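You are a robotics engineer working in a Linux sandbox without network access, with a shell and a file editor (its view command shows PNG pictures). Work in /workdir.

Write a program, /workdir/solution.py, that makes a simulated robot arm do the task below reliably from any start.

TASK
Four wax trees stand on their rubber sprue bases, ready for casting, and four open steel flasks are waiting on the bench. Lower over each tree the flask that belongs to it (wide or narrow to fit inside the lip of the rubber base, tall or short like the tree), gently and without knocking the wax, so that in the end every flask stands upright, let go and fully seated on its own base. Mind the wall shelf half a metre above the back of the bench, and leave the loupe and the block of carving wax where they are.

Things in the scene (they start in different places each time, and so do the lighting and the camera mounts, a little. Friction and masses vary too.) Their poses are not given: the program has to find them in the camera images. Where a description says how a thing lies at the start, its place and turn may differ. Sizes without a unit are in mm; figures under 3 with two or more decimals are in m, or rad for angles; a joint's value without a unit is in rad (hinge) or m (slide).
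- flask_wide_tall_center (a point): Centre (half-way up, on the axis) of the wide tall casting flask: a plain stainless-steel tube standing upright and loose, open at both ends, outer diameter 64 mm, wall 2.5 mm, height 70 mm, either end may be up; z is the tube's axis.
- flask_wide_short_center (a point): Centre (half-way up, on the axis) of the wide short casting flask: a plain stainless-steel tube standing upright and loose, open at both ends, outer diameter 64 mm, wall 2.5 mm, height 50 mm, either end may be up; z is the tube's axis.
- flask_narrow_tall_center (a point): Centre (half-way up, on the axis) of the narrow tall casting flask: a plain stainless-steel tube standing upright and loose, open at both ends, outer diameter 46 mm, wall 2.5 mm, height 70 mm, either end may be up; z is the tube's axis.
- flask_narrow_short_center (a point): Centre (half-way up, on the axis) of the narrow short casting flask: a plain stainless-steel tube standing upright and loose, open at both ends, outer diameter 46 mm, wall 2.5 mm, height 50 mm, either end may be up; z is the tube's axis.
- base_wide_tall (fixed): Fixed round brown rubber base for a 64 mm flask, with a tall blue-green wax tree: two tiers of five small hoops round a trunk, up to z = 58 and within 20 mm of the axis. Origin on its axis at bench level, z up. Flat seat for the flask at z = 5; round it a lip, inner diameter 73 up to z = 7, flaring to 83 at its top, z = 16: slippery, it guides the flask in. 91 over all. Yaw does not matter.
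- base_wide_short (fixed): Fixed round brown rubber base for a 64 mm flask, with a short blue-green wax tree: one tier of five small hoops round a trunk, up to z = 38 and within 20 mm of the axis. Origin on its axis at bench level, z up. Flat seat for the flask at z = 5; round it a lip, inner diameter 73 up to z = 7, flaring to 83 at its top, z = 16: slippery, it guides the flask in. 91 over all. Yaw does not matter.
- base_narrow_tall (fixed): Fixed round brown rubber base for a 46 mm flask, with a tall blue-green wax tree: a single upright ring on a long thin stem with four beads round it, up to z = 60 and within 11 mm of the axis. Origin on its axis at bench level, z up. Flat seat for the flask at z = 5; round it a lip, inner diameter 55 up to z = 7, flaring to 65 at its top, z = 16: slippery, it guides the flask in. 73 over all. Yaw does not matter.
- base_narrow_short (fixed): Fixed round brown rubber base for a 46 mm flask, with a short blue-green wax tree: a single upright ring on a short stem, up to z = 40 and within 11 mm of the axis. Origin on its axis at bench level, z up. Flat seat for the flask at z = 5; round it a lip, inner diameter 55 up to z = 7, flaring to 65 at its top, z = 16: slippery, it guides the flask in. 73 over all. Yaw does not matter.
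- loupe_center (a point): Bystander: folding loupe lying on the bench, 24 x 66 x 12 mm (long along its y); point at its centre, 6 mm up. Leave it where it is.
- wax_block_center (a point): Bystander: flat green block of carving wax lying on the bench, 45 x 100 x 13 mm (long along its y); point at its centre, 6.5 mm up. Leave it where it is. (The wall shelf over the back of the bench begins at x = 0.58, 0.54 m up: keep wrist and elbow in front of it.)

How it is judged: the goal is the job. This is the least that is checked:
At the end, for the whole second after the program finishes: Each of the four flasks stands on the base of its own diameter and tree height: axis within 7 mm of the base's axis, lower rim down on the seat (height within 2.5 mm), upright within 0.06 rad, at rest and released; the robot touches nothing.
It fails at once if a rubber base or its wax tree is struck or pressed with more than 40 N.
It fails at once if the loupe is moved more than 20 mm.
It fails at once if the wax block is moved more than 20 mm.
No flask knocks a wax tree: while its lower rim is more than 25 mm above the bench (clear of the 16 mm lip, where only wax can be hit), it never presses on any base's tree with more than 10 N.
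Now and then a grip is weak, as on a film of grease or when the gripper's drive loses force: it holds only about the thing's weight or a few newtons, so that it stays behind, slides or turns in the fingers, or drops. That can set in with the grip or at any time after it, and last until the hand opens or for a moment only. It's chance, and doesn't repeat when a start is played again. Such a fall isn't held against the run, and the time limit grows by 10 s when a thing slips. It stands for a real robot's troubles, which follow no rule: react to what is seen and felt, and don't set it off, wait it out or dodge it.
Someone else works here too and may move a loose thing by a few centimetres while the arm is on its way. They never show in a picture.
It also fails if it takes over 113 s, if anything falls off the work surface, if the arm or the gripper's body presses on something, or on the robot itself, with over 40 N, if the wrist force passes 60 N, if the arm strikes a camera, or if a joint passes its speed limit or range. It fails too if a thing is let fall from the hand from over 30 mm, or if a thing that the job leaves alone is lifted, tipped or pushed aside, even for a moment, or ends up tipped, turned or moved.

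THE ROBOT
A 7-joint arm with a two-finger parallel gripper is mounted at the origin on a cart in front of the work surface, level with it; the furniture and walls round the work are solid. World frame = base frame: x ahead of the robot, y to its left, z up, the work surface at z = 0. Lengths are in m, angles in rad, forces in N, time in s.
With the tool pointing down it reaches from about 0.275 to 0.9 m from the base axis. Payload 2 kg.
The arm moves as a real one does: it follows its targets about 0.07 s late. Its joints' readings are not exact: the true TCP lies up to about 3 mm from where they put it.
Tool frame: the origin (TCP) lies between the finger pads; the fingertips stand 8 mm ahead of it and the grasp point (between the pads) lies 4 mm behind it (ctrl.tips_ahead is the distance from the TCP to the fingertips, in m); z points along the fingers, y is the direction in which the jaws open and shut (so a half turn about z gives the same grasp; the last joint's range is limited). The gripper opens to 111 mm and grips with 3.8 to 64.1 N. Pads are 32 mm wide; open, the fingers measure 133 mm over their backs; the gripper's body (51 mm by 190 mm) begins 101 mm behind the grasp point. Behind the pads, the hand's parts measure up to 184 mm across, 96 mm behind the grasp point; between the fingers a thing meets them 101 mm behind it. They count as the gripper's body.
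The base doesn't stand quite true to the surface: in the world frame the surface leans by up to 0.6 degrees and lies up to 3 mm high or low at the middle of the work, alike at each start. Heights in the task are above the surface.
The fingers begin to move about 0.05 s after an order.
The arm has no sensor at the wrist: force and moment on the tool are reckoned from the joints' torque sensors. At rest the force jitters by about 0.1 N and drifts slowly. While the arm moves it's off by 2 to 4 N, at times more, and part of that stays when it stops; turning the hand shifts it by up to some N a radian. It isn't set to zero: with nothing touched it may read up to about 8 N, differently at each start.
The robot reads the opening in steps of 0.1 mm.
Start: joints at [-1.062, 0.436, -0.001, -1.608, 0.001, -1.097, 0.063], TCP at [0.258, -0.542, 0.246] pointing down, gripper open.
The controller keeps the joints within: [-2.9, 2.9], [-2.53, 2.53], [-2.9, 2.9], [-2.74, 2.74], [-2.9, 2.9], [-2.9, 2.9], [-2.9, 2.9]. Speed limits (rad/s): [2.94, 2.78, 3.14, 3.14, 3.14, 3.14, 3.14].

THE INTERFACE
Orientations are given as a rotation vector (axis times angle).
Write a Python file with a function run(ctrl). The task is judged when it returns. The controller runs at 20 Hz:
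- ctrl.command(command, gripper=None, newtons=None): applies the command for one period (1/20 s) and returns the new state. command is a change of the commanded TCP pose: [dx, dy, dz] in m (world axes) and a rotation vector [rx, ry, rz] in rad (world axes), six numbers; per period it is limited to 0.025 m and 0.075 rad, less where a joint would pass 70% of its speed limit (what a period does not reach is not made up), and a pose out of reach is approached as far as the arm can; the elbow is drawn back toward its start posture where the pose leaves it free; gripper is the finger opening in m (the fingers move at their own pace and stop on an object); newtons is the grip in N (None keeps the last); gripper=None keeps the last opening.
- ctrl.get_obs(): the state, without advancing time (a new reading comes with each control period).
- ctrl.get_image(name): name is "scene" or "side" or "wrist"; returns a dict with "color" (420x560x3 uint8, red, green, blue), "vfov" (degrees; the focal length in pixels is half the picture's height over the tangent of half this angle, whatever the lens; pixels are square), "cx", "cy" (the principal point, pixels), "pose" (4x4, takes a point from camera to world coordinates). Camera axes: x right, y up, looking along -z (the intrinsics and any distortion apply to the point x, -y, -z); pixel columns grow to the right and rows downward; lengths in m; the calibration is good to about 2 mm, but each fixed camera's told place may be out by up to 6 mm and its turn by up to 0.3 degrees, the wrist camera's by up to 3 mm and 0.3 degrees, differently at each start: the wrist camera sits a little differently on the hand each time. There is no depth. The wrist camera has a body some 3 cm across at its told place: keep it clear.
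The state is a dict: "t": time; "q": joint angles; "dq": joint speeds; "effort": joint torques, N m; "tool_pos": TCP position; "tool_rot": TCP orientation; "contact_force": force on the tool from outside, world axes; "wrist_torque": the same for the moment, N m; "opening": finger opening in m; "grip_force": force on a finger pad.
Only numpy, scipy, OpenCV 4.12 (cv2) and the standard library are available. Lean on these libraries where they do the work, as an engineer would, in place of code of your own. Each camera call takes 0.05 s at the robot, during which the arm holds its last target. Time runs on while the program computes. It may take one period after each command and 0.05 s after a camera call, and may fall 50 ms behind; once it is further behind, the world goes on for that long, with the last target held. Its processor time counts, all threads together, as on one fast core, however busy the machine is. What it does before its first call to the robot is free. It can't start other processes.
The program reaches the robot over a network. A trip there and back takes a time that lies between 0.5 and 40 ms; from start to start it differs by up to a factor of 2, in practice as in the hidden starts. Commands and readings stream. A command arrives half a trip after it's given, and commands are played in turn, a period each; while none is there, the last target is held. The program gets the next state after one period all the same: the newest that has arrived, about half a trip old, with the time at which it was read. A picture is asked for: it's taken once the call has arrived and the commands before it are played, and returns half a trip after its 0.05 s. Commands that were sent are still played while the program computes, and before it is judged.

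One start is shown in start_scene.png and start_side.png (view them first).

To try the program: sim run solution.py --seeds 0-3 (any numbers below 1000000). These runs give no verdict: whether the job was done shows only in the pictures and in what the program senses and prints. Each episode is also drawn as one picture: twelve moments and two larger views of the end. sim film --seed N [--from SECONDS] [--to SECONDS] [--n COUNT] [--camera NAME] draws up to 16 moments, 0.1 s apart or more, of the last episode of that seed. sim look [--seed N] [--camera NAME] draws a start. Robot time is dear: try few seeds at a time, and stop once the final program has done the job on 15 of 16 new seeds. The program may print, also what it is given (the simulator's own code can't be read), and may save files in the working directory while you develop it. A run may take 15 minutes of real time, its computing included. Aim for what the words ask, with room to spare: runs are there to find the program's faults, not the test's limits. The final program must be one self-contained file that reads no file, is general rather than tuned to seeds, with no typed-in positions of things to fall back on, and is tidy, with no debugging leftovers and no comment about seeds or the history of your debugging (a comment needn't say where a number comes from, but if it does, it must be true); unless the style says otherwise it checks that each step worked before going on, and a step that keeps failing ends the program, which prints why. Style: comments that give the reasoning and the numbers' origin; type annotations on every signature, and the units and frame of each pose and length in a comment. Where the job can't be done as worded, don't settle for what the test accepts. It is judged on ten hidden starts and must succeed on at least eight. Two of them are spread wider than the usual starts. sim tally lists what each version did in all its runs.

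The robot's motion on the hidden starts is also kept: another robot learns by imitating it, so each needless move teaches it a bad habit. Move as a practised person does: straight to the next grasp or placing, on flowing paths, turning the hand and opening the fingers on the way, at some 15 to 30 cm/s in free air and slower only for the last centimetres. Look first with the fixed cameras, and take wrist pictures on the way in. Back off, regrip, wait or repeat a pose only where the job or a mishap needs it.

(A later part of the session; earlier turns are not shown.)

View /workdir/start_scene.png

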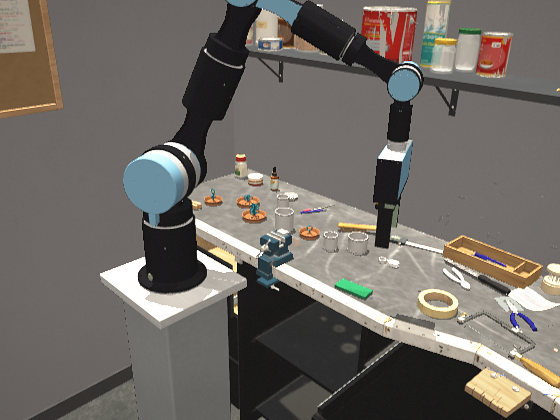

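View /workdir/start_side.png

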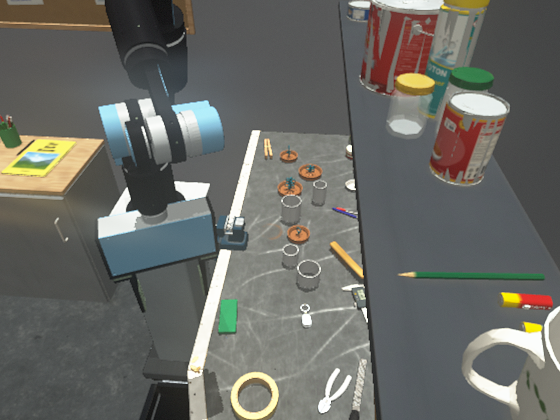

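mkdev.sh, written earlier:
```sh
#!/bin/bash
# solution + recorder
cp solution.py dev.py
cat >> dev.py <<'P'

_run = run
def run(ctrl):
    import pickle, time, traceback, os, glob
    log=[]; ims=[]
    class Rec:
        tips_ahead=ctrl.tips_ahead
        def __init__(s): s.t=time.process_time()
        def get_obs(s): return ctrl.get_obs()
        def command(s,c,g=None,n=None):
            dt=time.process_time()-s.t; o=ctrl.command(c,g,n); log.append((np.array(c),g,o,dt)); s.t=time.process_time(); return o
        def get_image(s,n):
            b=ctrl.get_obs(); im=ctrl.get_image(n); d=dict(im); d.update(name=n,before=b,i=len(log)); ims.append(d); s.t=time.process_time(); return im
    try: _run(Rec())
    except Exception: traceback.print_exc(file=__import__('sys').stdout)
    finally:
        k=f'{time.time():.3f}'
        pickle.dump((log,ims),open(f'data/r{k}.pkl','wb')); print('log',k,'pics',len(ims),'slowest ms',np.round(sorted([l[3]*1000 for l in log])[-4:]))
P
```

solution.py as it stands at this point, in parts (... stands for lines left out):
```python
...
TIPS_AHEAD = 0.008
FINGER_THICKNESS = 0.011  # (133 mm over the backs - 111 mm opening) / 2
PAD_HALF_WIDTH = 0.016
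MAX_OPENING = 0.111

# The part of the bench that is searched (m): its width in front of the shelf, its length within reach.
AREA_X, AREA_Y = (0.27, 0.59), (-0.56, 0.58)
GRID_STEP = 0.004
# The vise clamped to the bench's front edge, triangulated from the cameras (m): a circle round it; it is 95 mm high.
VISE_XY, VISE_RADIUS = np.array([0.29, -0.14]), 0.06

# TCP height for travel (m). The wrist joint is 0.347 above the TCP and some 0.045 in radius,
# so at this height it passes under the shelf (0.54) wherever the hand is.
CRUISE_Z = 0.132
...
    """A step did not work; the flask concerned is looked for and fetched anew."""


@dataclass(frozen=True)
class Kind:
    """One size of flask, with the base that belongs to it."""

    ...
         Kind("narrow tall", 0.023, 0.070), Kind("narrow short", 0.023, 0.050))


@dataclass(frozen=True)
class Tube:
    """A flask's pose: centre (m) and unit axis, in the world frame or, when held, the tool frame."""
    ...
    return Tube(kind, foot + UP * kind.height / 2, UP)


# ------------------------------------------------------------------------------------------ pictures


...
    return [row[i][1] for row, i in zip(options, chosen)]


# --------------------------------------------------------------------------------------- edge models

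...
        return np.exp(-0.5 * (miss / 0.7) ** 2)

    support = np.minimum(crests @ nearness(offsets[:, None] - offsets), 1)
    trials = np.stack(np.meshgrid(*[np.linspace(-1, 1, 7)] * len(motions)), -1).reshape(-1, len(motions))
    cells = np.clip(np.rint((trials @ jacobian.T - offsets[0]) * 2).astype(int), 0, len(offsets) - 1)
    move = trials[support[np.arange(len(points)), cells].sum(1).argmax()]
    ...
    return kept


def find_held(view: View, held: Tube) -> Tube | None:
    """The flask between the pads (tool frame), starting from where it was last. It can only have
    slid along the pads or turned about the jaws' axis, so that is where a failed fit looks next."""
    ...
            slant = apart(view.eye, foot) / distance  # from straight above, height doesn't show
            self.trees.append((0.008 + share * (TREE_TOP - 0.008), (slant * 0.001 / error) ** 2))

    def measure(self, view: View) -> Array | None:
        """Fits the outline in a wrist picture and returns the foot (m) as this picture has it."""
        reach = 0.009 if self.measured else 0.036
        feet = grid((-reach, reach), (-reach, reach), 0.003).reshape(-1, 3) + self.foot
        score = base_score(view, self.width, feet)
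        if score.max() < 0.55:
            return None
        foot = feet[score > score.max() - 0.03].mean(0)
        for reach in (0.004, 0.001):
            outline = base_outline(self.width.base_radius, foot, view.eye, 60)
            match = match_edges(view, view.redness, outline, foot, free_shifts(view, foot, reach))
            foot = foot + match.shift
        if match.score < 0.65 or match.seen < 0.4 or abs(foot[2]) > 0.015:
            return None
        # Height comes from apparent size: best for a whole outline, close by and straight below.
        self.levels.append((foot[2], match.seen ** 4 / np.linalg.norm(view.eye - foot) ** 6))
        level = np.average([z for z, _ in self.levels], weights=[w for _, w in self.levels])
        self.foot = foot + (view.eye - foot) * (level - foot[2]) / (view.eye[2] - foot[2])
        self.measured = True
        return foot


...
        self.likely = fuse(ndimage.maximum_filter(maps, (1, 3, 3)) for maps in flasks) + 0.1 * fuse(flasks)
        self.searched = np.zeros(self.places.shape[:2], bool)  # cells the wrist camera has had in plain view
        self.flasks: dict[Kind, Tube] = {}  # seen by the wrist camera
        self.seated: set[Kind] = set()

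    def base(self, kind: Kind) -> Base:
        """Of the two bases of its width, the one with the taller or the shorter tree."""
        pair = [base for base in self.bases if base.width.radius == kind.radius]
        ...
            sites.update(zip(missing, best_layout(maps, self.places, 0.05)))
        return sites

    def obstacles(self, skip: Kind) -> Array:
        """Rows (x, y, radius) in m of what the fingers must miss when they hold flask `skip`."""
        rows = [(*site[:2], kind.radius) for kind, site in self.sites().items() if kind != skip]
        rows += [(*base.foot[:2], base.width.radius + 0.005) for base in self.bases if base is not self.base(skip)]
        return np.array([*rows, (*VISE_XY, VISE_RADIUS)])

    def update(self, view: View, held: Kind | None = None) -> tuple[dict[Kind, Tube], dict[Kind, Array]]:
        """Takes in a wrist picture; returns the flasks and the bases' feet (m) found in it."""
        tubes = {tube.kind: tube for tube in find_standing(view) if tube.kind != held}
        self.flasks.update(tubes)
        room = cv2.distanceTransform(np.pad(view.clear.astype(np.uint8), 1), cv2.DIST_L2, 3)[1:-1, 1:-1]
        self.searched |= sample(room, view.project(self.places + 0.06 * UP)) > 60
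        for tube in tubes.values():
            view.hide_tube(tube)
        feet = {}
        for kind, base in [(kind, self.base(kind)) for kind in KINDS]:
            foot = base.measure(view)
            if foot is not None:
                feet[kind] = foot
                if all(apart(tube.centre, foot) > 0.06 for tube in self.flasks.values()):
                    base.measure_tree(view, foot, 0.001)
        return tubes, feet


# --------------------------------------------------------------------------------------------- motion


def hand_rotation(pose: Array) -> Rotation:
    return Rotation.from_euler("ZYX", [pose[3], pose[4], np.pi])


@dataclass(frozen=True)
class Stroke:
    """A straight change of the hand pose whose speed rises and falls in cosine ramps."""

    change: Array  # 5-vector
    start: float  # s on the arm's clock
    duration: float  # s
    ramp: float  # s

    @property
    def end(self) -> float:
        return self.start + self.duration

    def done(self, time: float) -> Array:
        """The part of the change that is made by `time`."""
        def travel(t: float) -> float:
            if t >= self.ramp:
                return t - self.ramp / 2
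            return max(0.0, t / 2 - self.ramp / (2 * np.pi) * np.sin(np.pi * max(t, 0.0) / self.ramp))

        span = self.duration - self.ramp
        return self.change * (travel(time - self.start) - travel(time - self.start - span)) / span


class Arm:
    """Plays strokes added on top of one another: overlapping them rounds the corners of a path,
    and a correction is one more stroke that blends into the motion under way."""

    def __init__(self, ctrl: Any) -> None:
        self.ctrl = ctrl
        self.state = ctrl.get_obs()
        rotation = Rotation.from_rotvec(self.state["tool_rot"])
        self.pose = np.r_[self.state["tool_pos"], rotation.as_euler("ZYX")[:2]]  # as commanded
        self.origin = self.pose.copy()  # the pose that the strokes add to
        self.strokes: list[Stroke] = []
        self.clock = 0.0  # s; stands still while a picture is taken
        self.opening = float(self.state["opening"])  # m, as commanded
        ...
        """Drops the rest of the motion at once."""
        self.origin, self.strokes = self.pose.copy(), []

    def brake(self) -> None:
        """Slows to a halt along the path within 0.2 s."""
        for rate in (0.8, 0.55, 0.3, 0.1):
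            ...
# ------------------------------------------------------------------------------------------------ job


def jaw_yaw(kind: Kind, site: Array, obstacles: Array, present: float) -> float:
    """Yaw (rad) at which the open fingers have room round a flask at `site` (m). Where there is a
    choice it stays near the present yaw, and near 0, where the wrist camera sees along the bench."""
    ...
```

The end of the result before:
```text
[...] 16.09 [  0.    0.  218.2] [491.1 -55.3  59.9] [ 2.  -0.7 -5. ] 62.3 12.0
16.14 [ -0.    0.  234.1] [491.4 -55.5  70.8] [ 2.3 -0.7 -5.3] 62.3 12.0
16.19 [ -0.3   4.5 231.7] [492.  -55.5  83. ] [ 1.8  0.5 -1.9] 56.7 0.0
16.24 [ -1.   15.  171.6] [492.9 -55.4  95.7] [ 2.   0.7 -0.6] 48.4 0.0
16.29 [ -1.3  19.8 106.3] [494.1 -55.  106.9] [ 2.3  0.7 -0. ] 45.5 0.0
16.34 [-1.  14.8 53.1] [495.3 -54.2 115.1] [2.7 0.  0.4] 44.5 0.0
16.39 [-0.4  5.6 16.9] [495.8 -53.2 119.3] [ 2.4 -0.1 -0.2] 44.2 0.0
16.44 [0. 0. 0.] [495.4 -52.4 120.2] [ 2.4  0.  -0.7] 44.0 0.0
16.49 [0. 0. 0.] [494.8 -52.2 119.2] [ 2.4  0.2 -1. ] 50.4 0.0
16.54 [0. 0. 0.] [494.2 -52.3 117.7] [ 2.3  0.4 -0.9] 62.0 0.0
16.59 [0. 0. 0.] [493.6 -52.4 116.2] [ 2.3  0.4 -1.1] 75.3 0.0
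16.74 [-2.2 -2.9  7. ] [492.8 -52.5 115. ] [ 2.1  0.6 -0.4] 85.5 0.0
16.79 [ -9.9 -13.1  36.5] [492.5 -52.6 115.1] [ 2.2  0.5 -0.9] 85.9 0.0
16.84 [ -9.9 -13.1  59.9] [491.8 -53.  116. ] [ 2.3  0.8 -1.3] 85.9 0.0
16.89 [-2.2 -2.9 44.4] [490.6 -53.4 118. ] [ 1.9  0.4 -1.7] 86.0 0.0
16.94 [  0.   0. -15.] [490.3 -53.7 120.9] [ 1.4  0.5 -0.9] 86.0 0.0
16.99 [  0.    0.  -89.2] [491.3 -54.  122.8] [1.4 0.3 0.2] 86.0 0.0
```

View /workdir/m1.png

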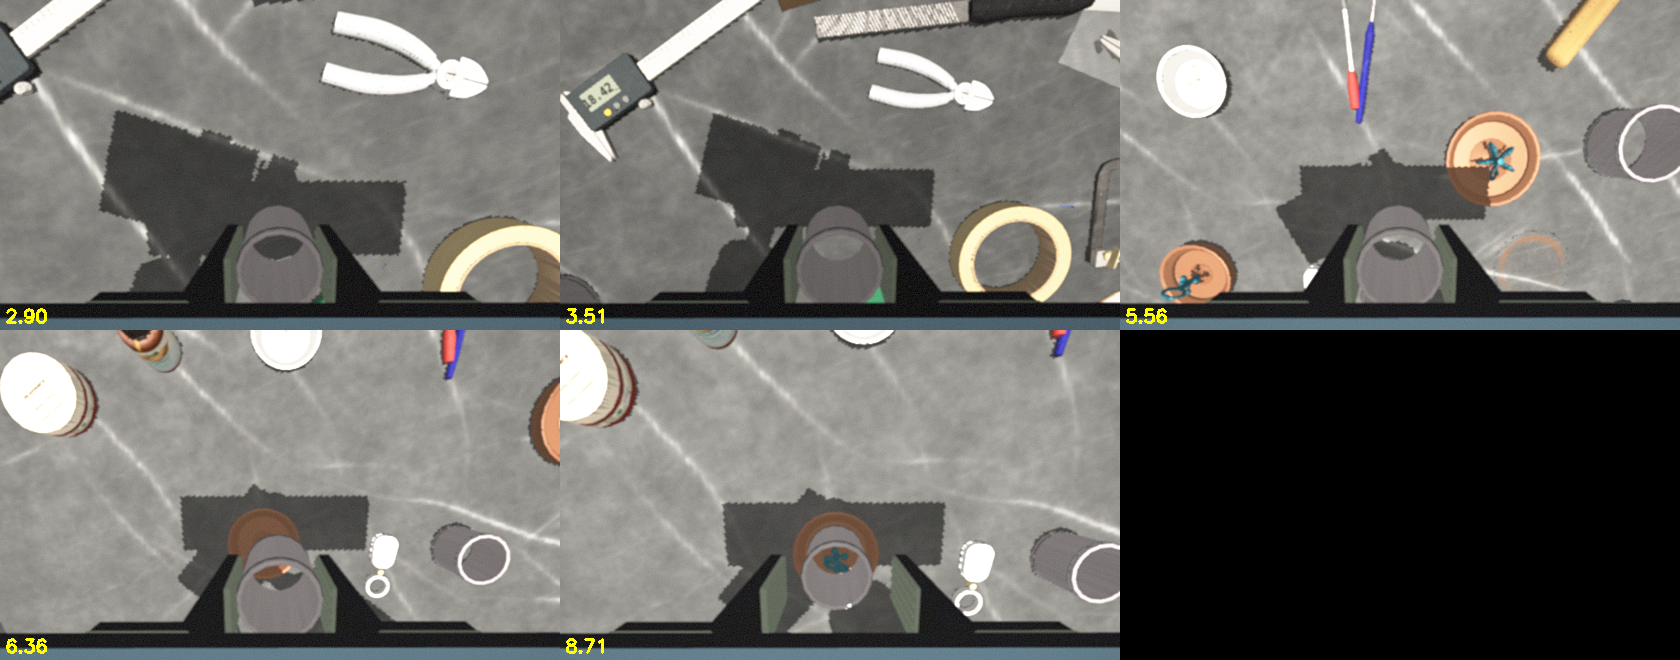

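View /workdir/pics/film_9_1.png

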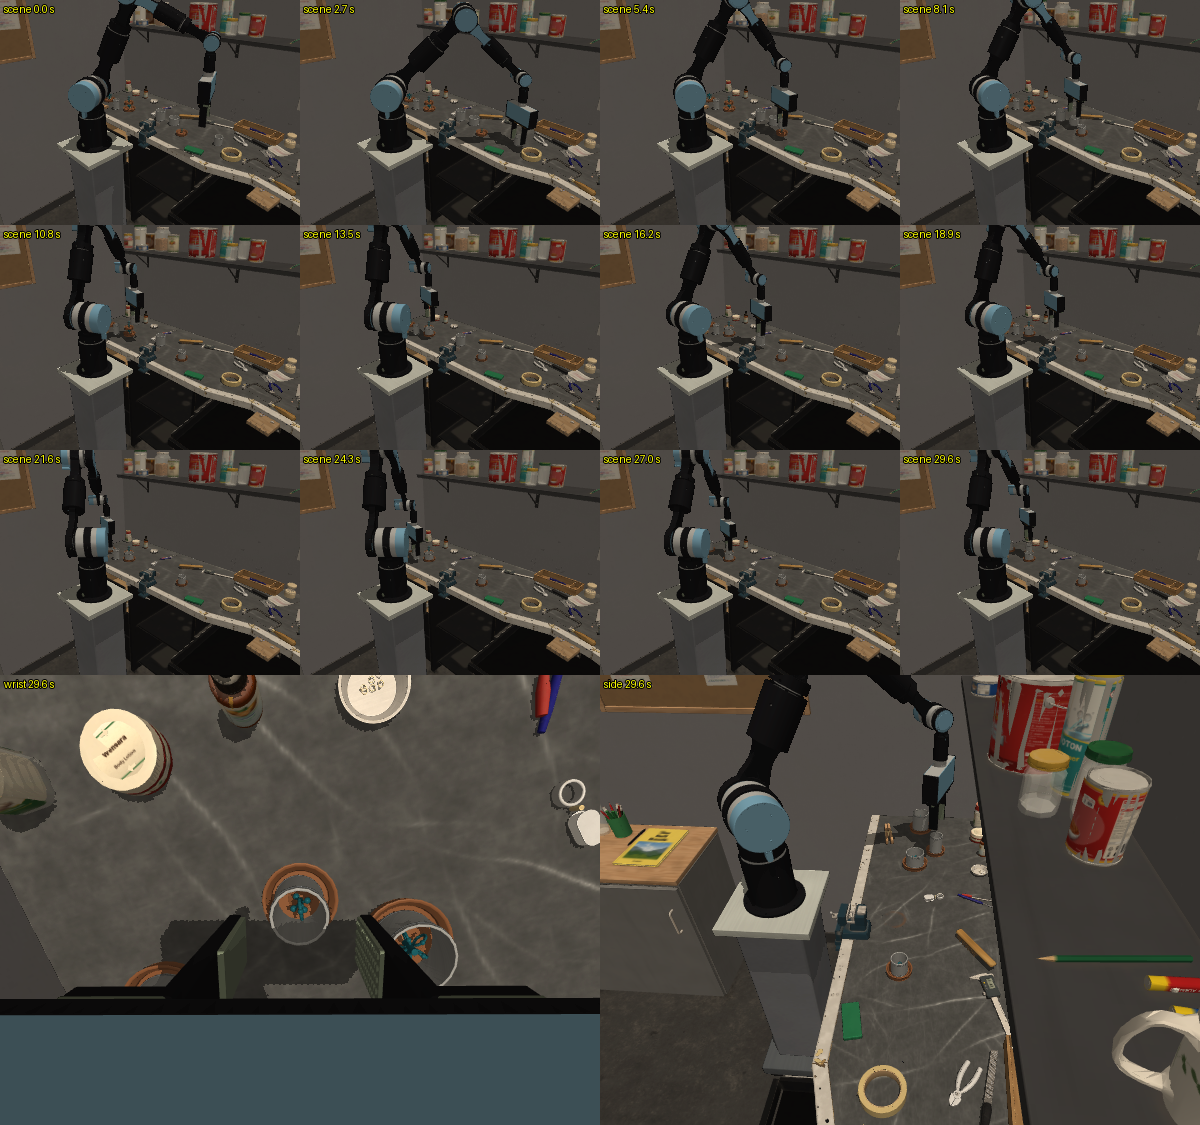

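```bash
cd /workdir; python3 - <<'E'
s=open('solution.py').read()

# ---- constants
a=s.index("# TCP height for travel");b=s.index("@dataclass(frozen=True)\nclass Kind")
s=s[:a]+'''# The arm (m), fitted to its joint and TCP readings; its girth is read off the pictures.
SHOULDER_Z, UPPER_ARM, FOREARM, WRIST_TO_TCP, ARM_RADIUS = 0.308, 0.528, 0.422, 0.347, 0.045
SHELF_X, SHELF_Z = 0.58, 0.54

# TCP heights for travel (m). A seated tall flask is 75 mm high; fingertips and carried flask clear it
# by about 20 mm. Even at CARRY_Z the wrist's top (0.524) passes under the shelf.
EMPTY_Z, CARRY_Z = 0.105, 0.132
SHELF_SAFE_X = 0.45  # m: with the TCP up to here, the wrist is in front of the shelf at any height
VISE_HOP = 0.03  # m of extra height over the vise

SPEED, CAREFUL_SPEED = 0.28, 0.12  # m/s: in free air; round a tree, or with a grip that has slipped
TURN_SPEED = 1.0  # rad/s
CREEP_SPEED = 0.018  # m/s: the arm answers some 0.15 s late, so it overruns a touch by under 3 mm

# The arm is stiff: at a touch the force jumps to what the pads hold, measured as 2.3 times the grip.
# So the pads serve as a slip clutch, and the grip is eased for the last centimetre of a placing.
GRIP, LIGHT_GRIP, FIRM_GRIP = 12.0, 4.5, 30.0  # N; the heaviest flask weighs about 2.6 N
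JAW_MARGIN = 0.011  # m between each open pad and the flask
UPRIGHT = 0.1  # rad: smaller tilts are left to the jaws and the seat to put right
MAX_TRIES = 5  # grasps of one flask
MAX_LOOKS = 10  # wrist pictures on one leg


class Mishap(Exception):
    """A step did not work; the flask is looked for and fetched anew."""


class Slip(Exception):
    """The flask is felt to move between the pads."""


'''+s[b:]
s=s.replace("MAX_OPENING = 0.111\n","")

# ---- fitting
s=s.replace("trials = np.stack(np.meshgrid(*[np.linspace(-1, 1, 7)] * len(motions)), -1).reshape(-1, len(motions))",
"steps = np.linspace(-1, 1, 7 if len(motions) < 5 else 5)\n    trials = np.stack(np.meshgrid(*[steps] * len(motions)), -1).reshape(-1, len(motions))")
s=s.replace('''def find_held(''','''def tilts(tube: Tube, reach: float) -> list[Array]:
    """Two search ranges of `reach` (rad) across a flask's axis."""
    first = unit(np.cross(tube.axis, (0.6, 0.8, 0.1)))
    return [reach * first, reach * np.cross(tube.axis, first)]


def find_fallen(view: View, kind: Kind, around: Array) -> Tube | None:
    """A dropped flask within 0.16 m of `around` (m), however it stands, leans or lies."""
    edge_field = cv2.GaussianBlur(view.edge_field, (0, 0), 2.0)
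    tiles = grid((-0.16, 0.17), (-0.16, 0.17), 0.04) + (*around[:2], 0.03)
    tiles = tiles[(sample(view.clear, view.project(tiles)) > 0) & (apart(tiles, around) < 0.17)]
    cell = grid((-0.02, 0.02), (-0.02, 0.02), 0.004).reshape(-1, 3)
    guesses = []
    for tilt in np.linspace(0, np.pi / 2, 6):
        lying = tilt > 1.5
        # A leaning flask may rest on a lip or a seat, hence 5 mm more.
        height = kind.height / 2 * np.cos(tilt) + kind.radius * np.sin(tilt) + (0 if lying else 0.005)
        for turn in np.linspace(0, np.pi if lying else 2 * np.pi, 14 if lying else int(20 * np.sin(tilt)) + 1, False):
            axis = np.array([np.sin(tilt) * np.cos(turn), np.sin(tilt) * np.sin(turn), np.cos(tilt)])
            for tile in tiles:
                tube = Tube(kind, np.r_[tile[:2], height], axis)
                edges = tube_edges(tube, view.eye, 20)
                support = edge_support(view, edge_field, edges, tube.centre, tube.centre + cell)
                guesses.append((support.max(), Tube(kind, tube.centre + cell[support.argmax()], axis)))
    guesses.sort(key=lambda item: -item[0])
    fits = [fit_tube(view, guess, tilts(guess, 0.15))[1] for _, guess in guesses[:20]]
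    match, tube = max((fit_tube(view, tube, tilts(tube, 0.06)) for tube in fits), key=lambda fit: fit[0].score)
    return Tube(kind, tube.centre, tube.axis * np.copysign(1, tube.axis[2])) if is_flask(match) else None


def find_held(''')

# ---- bench
a=s.index("    def obstacles(self");b=s.index("# ------------",a)
s=s[:a]+'''    def obstacles(self, skip: Kind) -> Array:
        """Upright cylinders, rows (x, y, radius, top) in m, that the hand must miss when it takes flask `skip`."""
        rows = [(*VISE_XY, VISE_RADIUS, VISE_TOP)]
        rows += [(*site[:2], kind.radius, kind.height + SEAT) for kind, site in self.sites().items() if kind != skip]
        for base in self.bases:
            rows += [(*base.foot[:2], base.width.base_radius, LIP_TOP),
                     (*base.foot[:2], base.width.radius - 0.012, TREE_TOP)]
        return np.array(rows)

    def update(self, view: View, held: Tube | None = None) -> dict[Kind, Tube]:
        """Takes in a wrist picture and returns the standing flasks found in it. `held` is the
        flask between the fingers (world frame), if any."""
        if held:
            view.hide_tube(held)
        tubes = {tube.kind: tube for tube in find_standing(view) if held is None or tube.kind != held.kind}
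        self.flasks.update(tubes)
        self.seated -= {kind for kind, tube in tubes.items() if apart(tube.foot, self.base(kind).foot) > 0.015}
        # Plain view is 60 pixels, a flask's radius and a guess's error, from whatever hides the bench.
        room = cv2.distanceTransform(np.pad(view.clear.astype(np.uint8), 1), cv2.DIST_L2, 3)[1:-1, 1:-1]
        self.searched |= sample(room, view.project(self.places + 0.06 * UP)) > 60
        for tube in tubes.values():
            view.hide_tube(tube)
        for base in self.bases:
            if all(apart(self.flasks[kind].foot, base.foot) > 0.02 for kind in self.seated):
                base.measure(view)
        return tubes

    def check_seated(self, tube: Tube) -> bool:
        """Notes whether a flask, just seen and let go, stands on its seat. The lip leaves it 4.5 mm
        of play; one caught on the lip would lean by 0.17 rad or more, or stand 11 mm too high."""
        offset = tube.foot - self.base(tube.kind).foot - SEAT * UP
        self.flasks[tube.kind] = tube
        if np.hypot(*offset[:2]) < 0.006 and offset[2] < 0.009 and tube.tilt < UPRIGHT:
            self.seated.add(tube.kind)
        return tube.kind in self.seated

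    def lose(self, kind: Kind, near: Array) -> None:
        """Forgets where a flask is; the search for it will spread out from `near` (m)."""
        self.flasks.pop(kind, None)
        self.dropped.add(kind)
        self.likely[KINDS.index(kind)] = 1 - apart(self.places, near)
        self.searched[apart(self.places, near) < 0.4] = False


'''+s[b:]
s=s.replace("        self.seated: set[Kind] = set()\n","        self.seated: set[Kind] = set()\n        self.dropped: set[Kind] = set()  # may no longer be upright\n")
s=s.replace("VISE_XY, VISE_RADIUS = np.array([0.29, -0.14]), 0.06","VISE_XY, VISE_RADIUS, VISE_TOP = np.array([0.29, -0.14]), 0.06, 0.095")
s=s.replace("# The vise clamped to the bench's front edge, triangulated from the cameras (m): a circle round it; it is 95 mm high.","# The vise clamped to the bench's front edge (m): a cylinder round it, triangulated from the cameras.")
s=s.replace('''    def measure(self, view: View) -> Array | None:
        """Fits the outline in a wrist picture and returns the foot (m) as this picture has it."""''','''    def measure(self, view: View) -> None:
        """Refines the base's place and its tree's height, if a wrist picture shows enough of it."""''')
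s=s.replace('''        if score.max() < 0.55:
            return None''','''        if score.max() < 0.55:
            return''')
s=s.replace('''abs(foot[2]) > 0.015:
            return None''','''abs(foot[2]) > 0.015:
            return''')
s=s.replace('''        self.measured = True
        return foot''','''        self.measured = True
        self.measure_tree(view, foot, 0.001)''')

# ---- arm
s=s.replace('''    def brake(self)''','''    def freeze(self) -> None:
        """Stops in the least distance: takes back the lead that the target has over the hand."""
        self.stop()
        self.origin[:3] = self.state["tool_pos"]
        self.tick()

    def brake(self)''')
s=s.replace('''def hand_rotation(pose: Array) -> Rotation:
    return Rotation.from_euler("ZYX", [pose[3], pose[4], np.pi])
''','''def hand_rotation(pose: Array) -> Rotation:
    """Tool-to-world rotation of a hand pose, or of an array of them."""
    return Rotation.from_euler("ZY", pose[..., 3:]) * Rotation.from_rotvec([np.pi, 0, 0])


def open_gap(kind: Kind) -> float:
    """Finger opening (m) for taking or leaving a flask."""
    return 2 * (kind.radius + JAW_MARGIN)


def hand_room(poses: Array, gap: float, obstacles: Array) -> Array:
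    """For each hand pose, the least distance (m) of fingers, body and camera from the obstacles and the bench."""
    backs = np.array([1, -1]) * (gap / 2 + FINGER_THICKNESS)
    fingers = itertools.product((-PAD_HALF_WIDTH, 0, PAD_HALF_WIDTH), backs, (TIPS_AHEAD, -0.015, -0.04, -0.07))
    body = itertools.product((-0.026, 0.026), np.linspace(-0.095, 0.095, 7), (-0.1, -0.15))
    parts = np.array([*fingers, *body, (0.082, 0, -0.189)])  # tool frame; the last is the camera's outer side
    points = np.einsum("nij,pj->npi", hand_rotation(poses).as_matrix(), parts) + poses[:, None, :3]
    beside = apart(points[:, :, None], obstacles) - obstacles[:, 2]
    # Passing above a thing counts double: heights are known better than the places of neighbours.
    above = 2 * (points[:, :, None, 2] - obstacles[:, 3])
    return np.minimum(np.maximum(beside, above).min((1, 2)), 2 * points[..., 2].min(1))


def arm_fits(poses: Array) -> Array:
    """For each hand pose, whether the arm, elbow up, holds it well clear of shelf, wall and itself."""
    fingers = hand_rotation(poses).apply(UP)
    wrist = poses[:, :3] - WRIST_TO_TCP * fingers
    reach = wrist - SHOULDER_Z * UP
    span = np.linalg.norm(reach, axis=1, keepdims=True)
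    along = (span ** 2 + UPPER_ARM ** 2 - FOREARM ** 2) / (2 * span)
    upward = unit(UP - reach * reach[:, 2:] / span ** 2)
    elbow = SHOULDER_Z * UP + along * reach / span + np.sqrt(np.maximum(UPPER_ARM ** 2 - along ** 2, 0)) * upward
    forearm = np.linspace(elbow, wrist, 12)
    # The forearm runs 0.05 m to one side of the wrist, which may be the shelf's side.
    to_shelf = np.hypot(np.maximum(SHELF_X - 0.04 - forearm[..., 0], 0), np.maximum(SHELF_Z - forearm[..., 2], 0))
    return ((to_shelf.min(0) > ARM_RADIUS + 0.008) & (wrist[:, 0] < 0.68) & (span[:, 0] < 0.88)
            & (np.hypot(wrist[:, 0], wrist[:, 1]) > 0.28)
            & ((unit(wrist - elbow) * fingers).sum(1) < np.cos(0.4)))  # a straight wrist is singular
''')

a=s.index("def jaw_yaw(")
s=s[:a]+'''def best_pose(poses: Array, gap: float, obstacles: Array, present: Array, fits: Array | bool = True) -> Array:
    """Of the hand poses that fit, one with 12 mm of room if there is any, and then the one nearest
    the present pose and to yaw 0, where the wrist camera sees along the bench."""
    room = hand_room(poses, gap, obstacles)
    cost = (np.abs(poses[:, 3:] - present[3:]).sum(1) + 1.5 * np.maximum(np.abs(poses[:, 3]) - 0.3, 0)
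            + 5 * apart(poses, present) + 400 * np.maximum(0.012 - room, 0) + 100 * ~np.asarray(fits))
    best = cost.argmin()
    if room[best] < 0 or not np.broadcast_to(fits, len(poses))[best]:
        raise Mishap("there is no room for the hand")
    return poses[best]


class Job:
    """Fetches and seats the flasks one by one."""

    def __init__(self, ctrl: Any) -> None:
        views = [View(ctrl.get_image(name)) for name in ("side", "scene")]
        self.arm = Arm(ctrl)
        self.bench = Bench(views)
        self.bench.update(self.arm.first_view)
        self.held: Tube | None = None  # tool frame
        self.gripped_at = 0.0  # m, the opening while the grip is sound
        self.spots: list[Array] = []  # m, where flasks stood on the bench: known to be free once they are gone

    def say(self, text: str) -> None:
        print(f"{self.arm.state['t']:5.1f} s  {text}")

    # ---- planning

    def next_kind(self, todo: Sequence[Kind]) -> Kind:
        """The first flask of the order with the shortest empty runs; a dropped one is dealt with at once."""
        sites = self.bench.sites()

        def empty_runs(order: Sequence[Kind]) -> float:
            starts = [self.arm.pose, *(self.bench.base(kind).foot for kind in order)]
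            runs = sum(float(apart(start, sites[kind])) for start, kind in zip(starts, order))
            return runs - 2 * (order[0] in self.bench.dropped)

        return min(itertools.permutations(todo), key=empty_runs)[0]

    def yaws(self) -> Array:
        """The yaws (rad) to choose from; the last joint keeps inside its range for all of them."""
        return np.r_[self.arm.goal[3], np.linspace(-1.6, 1.6, 33)]

    def grasp_pose(self, tube: Tube) -> Array:
        """Hand pose for taking a flask. For a leaning or lying one the jaws' axis is level and
        across it, and the hand leans with it, so that tipping the hand back stands it up."""
        kind, fits = tube.kind, True
        if tube.tilt < UPRIGHT:
            poses = np.array([(*(tube.foot + kind.grasp_height * tube.axis), yaw, 0) for yaw in self.yaws()])
        else:
            options = []
            for axis in (tube.axis, -tube.axis)[:1 + (tube.tilt > 1.3)]:  # either end may be up
                tilt, heading = np.arccos(axis[2]), np.arctan2(axis[1], axis[0])
                side = 1 if abs(heading) < np.pi / 2 else -1
                yaw = np.arctan2(side * axis[1], side * axis[0])
                leans = [lean for lean in (tilt, tilt / 3, tilt / 2, tilt * 2 / 3) if max(lean, tilt - lean) < 1.1]
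                for lean, along, up in itertools.product(leans, (0.0, 0.008, 0.016), (0.0, 0.005, 0.010)):
                    point = tube.centre + (kind.grasp_height - kind.height / 2 + along) * axis + up * UP
                    options.append((*point, yaw, side * lean))
            poses = np.array(options)
            fits = arm_fits(poses) & arm_fits(np.c_[poses[:, :2], np.full(len(poses), CARRY_Z), poses[:, 3:]])
        return best_pose(poses, open_gap(kind), self.bench.obstacles(kind), self.arm.goal, fits)

    def placing_pose(self, feet: Sequence[Array]) -> Array:
        """Hand pose that stands the held flask upright with its lower rim at one of `feet` (m)."""
        held = self.held
        pitch = np.arctan2(-held.axis[0], -held.axis[2])
        pitch *= abs(pitch) > 0.04  # smaller readings are noise
        yaws = self.yaws() if abs(pitch) < 2 * UPRIGHT else np.linspace(-2.2, 2.2, 45)
        poses = np.array([(*foot, yaw, pitch) for foot in feet for yaw in yaws])
        poses[:, :3] -= hand_rotation(poses).apply(held.foot)
        fits = True
        if abs(pitch) > UPRIGHT:
            fits = arm_fits(poses) & arm_fits(np.c_[poses[:, :2], np.full(len(poses), CARRY_Z), poses[:, 3:]])
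        return best_pose(poses, open_gap(held.kind), self.bench.obstacles(held.kind), self.arm.goal, fits)

    def steer(self, pose: Array, start: float | None = None, speed: float = SPEED, until: float = 0.0) -> float:
        """Bends the path so that it ends above `pose`, turned like it; returns the time of arrival."""
        arm = self.arm
        change = (pose - arm.goal) * (1, 1, 0, 1, 1)
        stroke = arm.add(change, start, speed, until)
        if np.hypot(*change[:2]) > 0.05:
            times = np.arange(stroke.start, stroke.end, PERIOD)
            close = [t for t in times if apart(arm.at(t), VISE_XY) < VISE_RADIUS + 0.055]  # half the open hand
            if close and arm.at(close[-1])[2] < CARRY_Z + VISE_HOP:
                arm.rise(VISE_HOP, close[0] - 0.45)
                arm.rise(-VISE_HOP, close[-1])
        return stroke.end

    # ---- fetching

    def approach(self, kind: Kind) -> Tube:
        """Travels to above a flask, looking on the way. Returns it as just seen from close by,
        since someone may have moved it, with the last centimetres of the travel still to go."""
        arm, bench = self.arm, self.bench

        def aim(start: float | None = None, until: float = 0.0) -> tuple[Array, float]:
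            site, tube = bench.sites()[kind], bench.flasks.get(kind)
            arm.opening = open_gap(kind)
            if tube and tube.tilt < UPRIGHT:
                return site, self.steer(self.grasp_pose(tube), start, until=until)
            return site, self.steer(np.r_[site[:2], 0, np.clip(arm.goal[3], -0.3, 0.3), 0], start, until=until)

        site, arrival = aim(arm.end - 0.3)
        if arm.goal[2] > CARRY_Z + 0.001:  # from the start pose: come down on the way, and before the shelf
            in_front = [t for t in np.arange(arm.clock, arrival, PERIOD) if arm.at(t)[0] < SHELF_SAFE_X]
            arm.add(np.array([0, 0, EMPTY_Z - arm.goal[2], 0, 0]), until=max(in_front, default=0.0))
        for _ in range(MAX_LOOKS):
            dropped = kind in bench.dropped
            early = kind not in bench.flasks and not dropped and arrival - arm.clock > 1.3
            arm.run_to(arrival - (0.95 if early else 0.0 if dropped else 0.3))
            view = arm.look()
            tubes = bench.update(view)
            if dropped:
                fallen = tubes.pop(kind, None)
                fallen = fit_tube(view, fallen, tilts(fallen, 0.15))[1] if fallen else find_fallen(view, kind, site)
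                if fallen:
                    tubes[kind] = bench.flasks[kind] = fallen
            elif kind not in tubes:  # the fixed cameras may have mistaken which flask stands here
                here = (k for k, tube in tubes.items() if k not in bench.seated and apart(tube.centre, site) < 0.04)
                kind = next(here, kind)
            if kind not in tubes and not early:
                bench.flasks.pop(kind, None)
            site, arrival = aim(until=arrival)
            if kind in tubes and not early and apart(arm.pose, site) < 0.06:
                return tubes[kind]
        raise Mishap(f"the {kind.name} flask was not found")

    def grasp(self, tube: Tube) -> None:
        """Comes down round a flask, closes the fingers and checks what they hold."""
        arm, kind = self.arm, tube.kind
        pose = self.grasp_pose(tube)
        if tube.tilt < UPRIGHT:
            down = arm.rise(pose[2] - arm.goal[2], arm.end - 0.3, speed=0.16)
        else:
            down = arm.rise(pose[2] - arm.goal[2], self.steer(pose) - 0.2, speed=0.06)
        rest = arm.state["contact_force"][2]
        while arm.clock < down.end:
            arm.tick()
            if arm.state["contact_force"][2] - rest > 10:  # well above the reading's drift in motion
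                arm.freeze()
                raise Mishap(f"a finger touched down beside the {kind.name} flask")
        arm.opening, arm.force = 2 * kind.radius - 0.012, GRIP
        for _ in range(10):
            before = arm.state["opening"]
            arm.tick()
            if arm.state["grip_force"] > 0.6 * GRIP and before - arm.state["opening"] < 0.005:
                break
        view = arm.look()
        self.gripped_at = arm.ctrl.get_obs()["opening"]
        if abs(self.gripped_at - 2 * kind.radius) > 0.004:
            raise Mishap(f"the fingers closed to {1000 * self.gripped_at:.0f} mm on the {kind.name} flask")
        expected = tube.moved(np.linalg.inv(view.tool))
        self.held = find_held(view, expected) or expected
        self.bench.dropped.discard(kind)
        if not 0.1 < tube.tilt < 1.45 and all(apart(tube.centre, b.foot) > 0.07 for b in self.bench.bases):
            self.spots.append(tube.centre - (kind.height / 2 if tube.tilt < 1 else kind.radius) * UP)
        self.say(f"DBG holding {kind.name} {np.round(self.held.foot * 1000, 1)} {np.round(self.held.axis, 3)} {self.gripped_at:.4f} pose {np.round(pose, 3)}")

    # ---- carrying

    def feel_grip(self) -> None:
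        """A flask that starts to slide lets the pads close in, or takes the load off them."""
        state = self.arm.state
        if state["opening"] < self.gripped_at - 0.001 or state["grip_force"] < 0.5 * GRIP:
            raise Slip

    def look_carrying(self) -> None:
        """Measures the flask in the hand, and what lies ahead."""
        view = self.arm.look()
        found = find_held(view, self.held)
        self.held = found or self.held
        self.bench.update(view, self.held.moved(view.tool))
        self.say(f"DBG  held {found is not None} {np.round(self.held.foot * 1000, 1)} {np.round(self.held.axis, 3)} base {np.round(self.bench.base(self.held.kind).foot * 1000, 1)}")

    def catch(self) -> None:
        """Answers a slip: squeezes, stops and looks how the flask sits now."""
        arm, kind = self.arm, self.held.kind
        arm.watch, arm.force = None, FIRM_GRIP
        self.say(f"the {kind.name} flask is slipping")
        slipped_at = arm.pose.copy()
        if apart(arm.at(arm.clock + PERIOD), arm.pose) > 0.003:
            arm.brake()
        else:
            arm.freeze()
        arm.run_to(arm.clock + 0.15)  # the hand settles and the squeeze builds up
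        self.gripped_at = arm.state["opening"]
        if self.gripped_at < 2 * kind.radius - 0.008:
            self.held = None
            self.bench.lose(kind, slipped_at)
            raise Mishap(f"the {kind.name} flask has left the fingers")
        self.look_carrying()

    def carry(self, speed: float) -> Array:
        """Lifts the flask and takes it to above its base; returns the hand pose that seats it."""
        arm, kind = self.arm, self.held.kind

        def seating() -> Array:
            return self.placing_pose([self.bench.base(kind).foot + SEAT * UP])

        pose = seating()
        if apart(arm.pose, pose) < 0.004 and self.bench.base(kind).measured:
            self.steer(pose)
            return pose
        lift = arm.rise(CARRY_Z - arm.goal[2], speed=speed)
        arrival = self.steer(pose, lift.end - 0.4 * (self.held.moved(np.eye(4)).tilt < UPRIGHT), speed)
        for _ in range(MAX_LOOKS):
            early = not self.bench.base(kind).measured and arrival - arm.clock > 1.3
            arm.run_to(arrival - (0.95 if early else 0.2))
            self.look_carrying()
            pose = seating()
            arrival = self.steer(pose, speed=speed, until=arrival)
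            if not early and self.bench.base(kind).measured and apart(arm.pose, pose) < 0.03:
                return pose
        raise Mishap(f"the base for the {kind.name} flask was not found")

    def lower(self, pose: Array) -> None:
        """Lowers the flask until it stands; the hand is expected at `pose` then, give or take 7 mm."""
        arm = self.arm
        down = arm.rise(min(0.0, pose[2] + 0.007 - arm.goal[2]), arm.end - 0.2, CAREFUL_SPEED)
        depth = arm.goal[2] - pose[2] + 0.008
        creep = Stroke(np.array([0, 0, -depth, 0, 0]), down.end - 0.2, max(depth / CREEP_SPEED, 0.1) + 0.1, 0.1)
        arm.strokes.append(creep)
        forces = [arm.state["contact_force"]]
        while arm.clock < creep.end:
            landing = arm.pose[2] < pose[2] + 0.014
            if landing:
                arm.watch, arm.force = None, LIGHT_GRIP
            arm.tick()
            push = arm.state["contact_force"] - np.median(forces[-6:], axis=0)
            forces.append(arm.state["contact_force"])
            if landing and push[2] > 3.5:
                break
            if not landing and np.linalg.norm(push) > 7:
                arm.freeze()
                raise Slip
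        arm.stop()
        self.say(f"DBG  touch at {1000 * (arm.state['tool_pos'][2] - pose[2]):.1f} {np.round(push, 1)} maxpush {np.abs(np.diff(forces[:-1], axis=0)).max():.1f}")

    def deliver(self) -> None:
        """Takes the held flask to its seat. One that hangs askew, or that slips as it leaves the
        bench, is stood on a free spot to be grasped afresh."""
        arm, speed = self.arm, SPEED
        for _ in range(MAX_TRIES):
            arm.watch = self.feel_grip
            try:
                if self.held.tilt > 2 * UPRIGHT:
                    pose = self.placing_pose(self.spots)
                    lift = arm.rise(CARRY_Z - arm.goal[2], speed=CAREFUL_SPEED)
                    self.steer(pose, lift.end - 0.2, speed)
                elif speed != SPEED and self.spots and apart(arm.pose, self.spots[-1]) < 0.015:
                    pose = self.placing_pose([np.r_[arm.pose[:2], self.spots[-1][2]]])
                else:
                    pose = self.carry(speed)
                self.lower(pose)
                return
            except Slip:
                self.catch()
                speed = CAREFUL_SPEED
        raise Mishap(f"the {self.held.kind.name} flask keeps slipping")

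    def release(self, kind: Kind) -> None:
        """Opens the fingers, checks how the flask stands, and starts upwards."""
        arm, bench = self.arm, self.bench
        arm.opening, arm.force = open_gap(kind), GRIP
        for _ in range(10):
            arm.tick()
            if arm.state["opening"] > arm.opening - JAW_MARGIN:
                break
        if self.held:
            view = arm.look()
            tube = self.held.moved(view.tool)
            match, tube = fit_tube(view, tube, tilts(tube, 0.06))
            self.held = None
            self.say(f"DBG  released {match.score:.2f} {np.round(1000 * (tube.foot - bench.base(kind).foot), 1)} {tube.tilt:.3f}")
            if match.score > 0.45 and bench.check_seated(tube):
                self.say(f"the {kind.name} flask is seated")
            else:
                bench.lose(kind, tube.centre)
        arm.rise((CARRY_Z if bench.dropped else EMPTY_Z) - arm.goal[2])

    def run(self) -> None:
        bench, tries = self.bench, dict.fromkeys(KINDS, 0)
        while todo := [kind for kind in KINDS if kind not in bench.seated]:
            kind = self.next_kind(todo)
            tries[kind] += 1
            if tries[kind] > MAX_TRIES:
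                self.say(f"giving up: the {kind.name} flask is not seated after {MAX_TRIES} tries")
                break
            try:
                tube = self.approach(kind)
                kind = tube.kind
                if bench.check_seated(tube):  # it fell onto its own seat
                    bench.dropped.discard(kind)
                    self.say(f"the {kind.name} flask is seated")
                    continue
                self.grasp(tube)
                self.deliver()
            except Mishap as mishap:
                self.say(str(mishap))
                self.arm.watch = None
                self.arm.brake()
                if self.held:
                    self.say("giving up with the flask in hand, as there is nowhere safe to let it go")
                    break
            self.release(kind)
        self.arm.run_to(self.arm.end)


def run(ctrl: Any) -> None:
    cv2.setNumThreads(1)  # processor time counts for all threads together
    Job(ctrl).run()
'''
open('solution.py','w').write(s)
E
python3 -c "
from solution import *
print(hand_rotation(np.array([0,0,0,0,.5])).apply(UP), hand_rotation(np.array([0,0,0,0,.5])).inv().apply(UP))
a=hand_rotation(np.array([0,0,0,0,.5])).inv().apply(UP); print(np.arctan2(-a[0],-a[2]), np.arctan2(a[0],-a[2]))"
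./mkdev.sh; time sim run dev.py --seeds 4-7
```

```text
[-4.79425539e-01 -1.22464680e-16 -8.77582562e-01] [-4.79425539e-01  1.07472868e-16 -8.77582562e-01]
0.5 -0.5
seed 4: ran (27.61 s, 0.29 s of it while the program computed)
  peaks (forces smoothed over 0.04 s; joint_speed as a share of its limit): {'wrist_N': 17.55, 'joint_speed': 0.21}
  printed:
      3.6 s  DBG holding wide short [ 0.6 -0.5 31.7] [ 0.003 -0.    -1.   ] 0.0645 pose [ 0.479 -0.202  0.028 -0.3    0.   ]
      4.8 s  DBG  held True [ 1.6 -0.5 29.5] [-0.007 -0.    -1.   ] base [469.3 114.4  -1.2]
      5.6 s  DBG  held True [ 1.2 -0.6 30.4] [-0.004 -0.    -1.   ] base [471.3 113.6  -2.3]
      7.4 s  DBG  touch at -5.7 [-0.2  1.4  7.3] maxpush 2.2
      7.6 s  DBG  released 0.75 [ 1.2 -0.4  6.2] 0.006
      7.6 s  the wide short flask is seated
      9.9 s  DBG holding narrow tall [ 3.1 -0.3 30.1] [-0.01  -0.001 -1.   ] 0.0450 pose [ 0.522 -0.031  0.035 -0.3    0.   ]
     12.1 s  DBG  held True [ 1.3 -0.6 34.1] [ 0.002 -0.001 -1.   ] base [ 340.5 -371.2   -4.8]
     13.3 s  DBG  touch at 5.0 [-0.2  1.4  9.2] maxpush 1.2
     13.4 s  DBG  released 0.78 [-1.1  0.5  5.2] 0.012
     13.4 s  the narrow tall flask is seated
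     15.6 s  DBG holding wide tall [-0.  -0.6 39.1] [-0.001 -0.    -1.   ] 0.0640 pose [ 0.471 -0.322  0.036 -0.3    0.   ]
     18.3 s  DBG  held True [ 0.8 -0.7 36.9] [-0.007 -0.    -1.   ] base [474.2 409.5  -1.1]
     19.1 s  DBG  held True [ 0.5 -0.6 36.7] [-0.003 -0.    -1.   ] base [475.9 407.8  -2.1]
     20.4 s  DBG  touch at 3.2 [-0.8  0.3 11.8] maxpush 1.3
     20.6 s  DBG  released 0.69 [0.  0.5 6.6] 0.008
     20.6 s  the wide tall flask is seated
     22.7 s  DBG holding narrow short [ 0.5 -0.4 29.2] [-0.002  0.    -1.   ] 0.0464 pose [ 0.538  0.308  0.028 -0.3    0.   ]
     23.9 s  DBG  held True [ 0.3 -0.4 29.4] [ 0.001  0.    -1.   ] base [455.3 240.   -5.1]
     25.4 s  DBG  touch at 2.1 [-0.8 -0.2  9.5] maxpush 1.2
     25.5 s  DBG  released 0.78 [0.7 0.3 8. ] 0.006
     25.5 s  the narrow short flask is seated
    log 1799215400.915 pics 22 slowest ms [ 36.  39.  40. 280.]
seed 5: ran (27.37 s, 0.26 s of it while the program computed)
  peaks (forces smoothed over 0.04 s; joint_speed as a share of its limit): {'wrist_N': 17.97, 'joint_speed': 0.2}
  printed:
      3.4 s  DBG holding wide tall [-0.5  0.3 41.2] [ 0.001 -0.    -1.   ] 0.0648 pose [ 0.436 -0.114  0.036 -0.3    0.   ]
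      4.8 s  DBG  held True [ 1.1  0.  35.2] [-0.003 -0.    -1.   ] base [499.5  55.2  -0.8]
      6.2 s  DBG  touch at 2.0 [-0.4  0.8 10.9] maxpush 1.3
      6.4 s  DBG  released 0.79 [ 0.2 -0.2  5.7] 0.007
      6.4 s  the wide tall flask is seated
      8.5 s  DBG holding narrow short [-0.7  0.3 31. ] [ 0.007  0.    -1.   ] 0.0453 pose [ 0.551 -0.058  0.028 -0.3    0.   ]
     10.5 s  DBG  held True [ 0.3  0.2 28.6] [ 0.003  0.    -1.   ] base [ 445.2 -352.4   -3.9]
     12.0 s  DBG  touch at 2.1 [-0.   1.6  9.7] maxpush 1.1
     12.1 s  DBG  released 0.76 [ 0.8 -0.6  7.1] 0.008
     12.1 s  the narrow short flask is seated
     14.4 s  DBG holding narrow tall [ 0.3  0.5 40.1] [-0.005 -0.    -1.   ] 0.0460 pose [ 0.494 -0.209  0.035 -0.3    0.   ]
     17.1 s  DBG  held True [-0.2  0.3 39.3] [ 0.007 -0.    -1.   ] base [4.276e+02 4.992e+02 1.000e-01]
     17.9 s  DBG  held True [ 0.8  0.4 38.4] [-0.006 -0.    -1.   ] base [428.4 497.6  -1.6]
     19.4 s  DBG  touch at -0.5 [-0.2  0.2  9.6] maxpush 1.2
     19.5 s  DBG  released 0.78 [0.9 0.3 6.6] 0.005
     19.5 s  the narrow tall flask is seated
     22.3 s  DBG holding wide short [-0.1  0.2 31.1] [ 0.01  -0.001 -1.   ] 0.0638 pose [ 0.457  0.231  0.029 -0.3    0.   ]
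     23.6 s  DBG  held True [ 0.8  0.3 29.7] [-0.001 -0.001 -1.   ] base [4.468e+02 3.865e+02 1.000e-01]
     25.2 s  DBG  touch at -0.3 [-0.9 -0.3  8.9] maxpush 1.5
     25.3 s  DBG  released 0.78 [0.2 0.4 5. ] 0.006
     25.3 s  the wide short flask is seated
    log 1799215385.512 pics 22 slowest ms [ 40.  42.  46. 259.]
seed 6: ran (20.82 s, 0.27 s of it while the program computed)
  peaks (forces smoothed over 0.04 s; joint_speed as a share of its limit): {'wrist_N': 18.58, 'joint_speed': 0.19}
  printed:
      3.0 s  DBG holding wide short [ 1.2  0.3 30.7] [-0.011  0.    -1.   ] 0.0638 pose [ 0.518 -0.285  0.033 -0.3    0.   ]
      5.2 s  DBG  held True [ 0.8  0.3 30.9] [-0.005  0.    -1.   ] base [469.5 307.7   2.5]
      6.0 s  DBG  held True [ 0.6  0.3 30.8] [-0.001  0.    -1.   ] base [471.3 305.9   1.2]
      7.5 s  DBG  touch at 1.6 [-0.6  0.3 11.2] maxpush 1.2
      7.6 s  DBG  released 0.82 [0.7 0.2 7. ] 0.008
      7.6 s  the wide short flask is seated
     10.7 s  DBG holding narrow short [ 0.7  0.4 30.3] [-0.01  -0.001 -1.   ] 0.0461 pose [ 0.53  -0.069  0.032 -0.3    0.   ]
     11.9 s  DBG  held True [ 0.2  0.4 31. ] [-0.007 -0.001 -1.   ] base [533.4  59.5  -0. ]
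     13.4 s  DBG  touch at 1.7 [-0.9 -0.1 10.2] maxpush 1.6
     13.5 s  DBG  released 0.79 [0.6 0.2 7.5] 0.005
     13.5 s  the narrow short flask is seated
     15.5 s  the wide tall flask was not found
     16.2 s  the wide tall flask was not found
     17.0 s  the wide tall flask was not found
     17.8 s  the wide tall flask was not found
     18.6 s  the wide tall flask was not found
     19.3 s  giving up: the wide tall flask is not seated after 5 tries
    log 1799215406.270 pics 62 slowest ms [ 31.  36.  38. 257.]
seed 7: ran (29.75 s, 0.29 s of it while the program computed)
  peaks (forces smoothed over 0.04 s; joint_speed as a share of its limit): {'wrist_N': 17.59, 'joint_speed': 0.2}
  printed:
      2.8 s  DBG holding wide short [-0.2 -1.4 31.7] [ 0.007  0.    -1.   ] 0.0642 pose [ 0.455 -0.346  0.03  -0.3    0.   ]
      3.2 s  DBG  held True [ 0.1 -1.5 30.7] [ 0.004  0.    -1.   ] base [ 322. -348.    0.]
      4.1 s  DBG  held True [ 0.4 -1.5 28.9] [ 0.007  0.    -1.   ] base [ 322.4 -348.8   -1.9]
      5.5 s  DBG  touch at 2.6 [ 0.4  1.2 10.1] maxpush 1.2
      5.7 s  DBG  released 0.70 [ 0.6 -1.   6.5] 0.001
      5.7 s  the wide short flask is seated
      8.0 s  DBG holding wide tall [-0.2 -1.3 39.4] [ 0.006 -0.001 -1.   ] 0.0643 pose [ 0.489 -0.249  0.039 -0.3    0.   ]
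      9.7 s  DBG  held True [ 0.2 -1.4 38.4] [ 0.003 -0.001 -1.   ] base [453.2 217.8   0.6]
     10.5 s  DBG  held True [ 0.5 -1.3 38.2] [-0.001 -0.001 -1.   ] base [455.2 216.4  -0.9]
     11.9 s  DBG  touch at 2.5 [-1.5  0.4 11. ] maxpush 1.2
     12.0 s  DBG  released 0.72 [ 1.4 -0.2  8.1] 0.007
     12.0 s  the wide tall flask is seated
     14.7 s  DBG holding narrow tall [ 0.  -1.3 38.6] [ 0.007  0.    -1.   ] 0.0459 pose [ 0.505  0.492  0.04  -0.3    0.   ]
     15.1 s  the narrow tall flask is slipping
     15.3 s  DBG  held True [-0.2 -1.2 45.4] [ 0.007  0.    -1.   ] base [ 472.4 -145.4   -1.8]
     15.8 s  DBG  touch at 1.0 [-0.5 -0.   6.3] maxpush 0.8
     15.9 s  DBG  released 0.76 [ 31.4 637.1   3.5] 0.007
     18.0 s  DBG holding narrow tall [ 0.  -1.2 39.2] [ 0.007 -0.    -1.   ] 0.0448 pose [ 0.503  0.492  0.04  -0.3    0.   ]
     21.0 s  DBG  held True [ 0.5 -1.4 37.5] [ 0.007 -0.    -1.   ] base [ 471.2 -144.3   -2. ]
     22.4 s  DBG  touch at 1.9 [-0.1  1.2 10.2] maxpush 0.9
     22.6 s  DBG  released 0.66 [ 4.4 -2.8  8.4] 0.050
     22.6 s  the narrow tall flask is seated
     24.6 s  DBG holding narrow short [-0.2 -1.3 31.6] [ 0.008 -0.    -1.   ] 0.0450 pose [ 0.525 -0.074  0.03  -0.3    0.   ]
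     26.0 s  DBG  held True [ 0.2 -1.4 30.5] [ 0.009 -0.    -1.   ] base [ 5.108e+02  8.620e+01 -5.000e-01]
     27.5 s  DBG  touch at 0.9 [-0.6  0.1  9.5] maxpush 1.3
     27.7 s  DBG  released 0.76 [ 1.3 -0.4  6.6] 0.005
     27.7 s  the narrow short flask is seated
    log 1799215409.707 pics 26 slowest ms [ 39.  44.  45. 273.]
seed 4 drawn, picture: /workdir/pics/film_13_4.png
seed 5 drawn, picture: /workdir/pics/film_13_5.png
seed 6 drawn, picture: /workdir/pics/film_13_6.png
seed 7 drawn, picture: /workdir/pics/film_13_7.png
4 run

real	1m57.983s
user	0m0.025s
sys	0m0.000s
```

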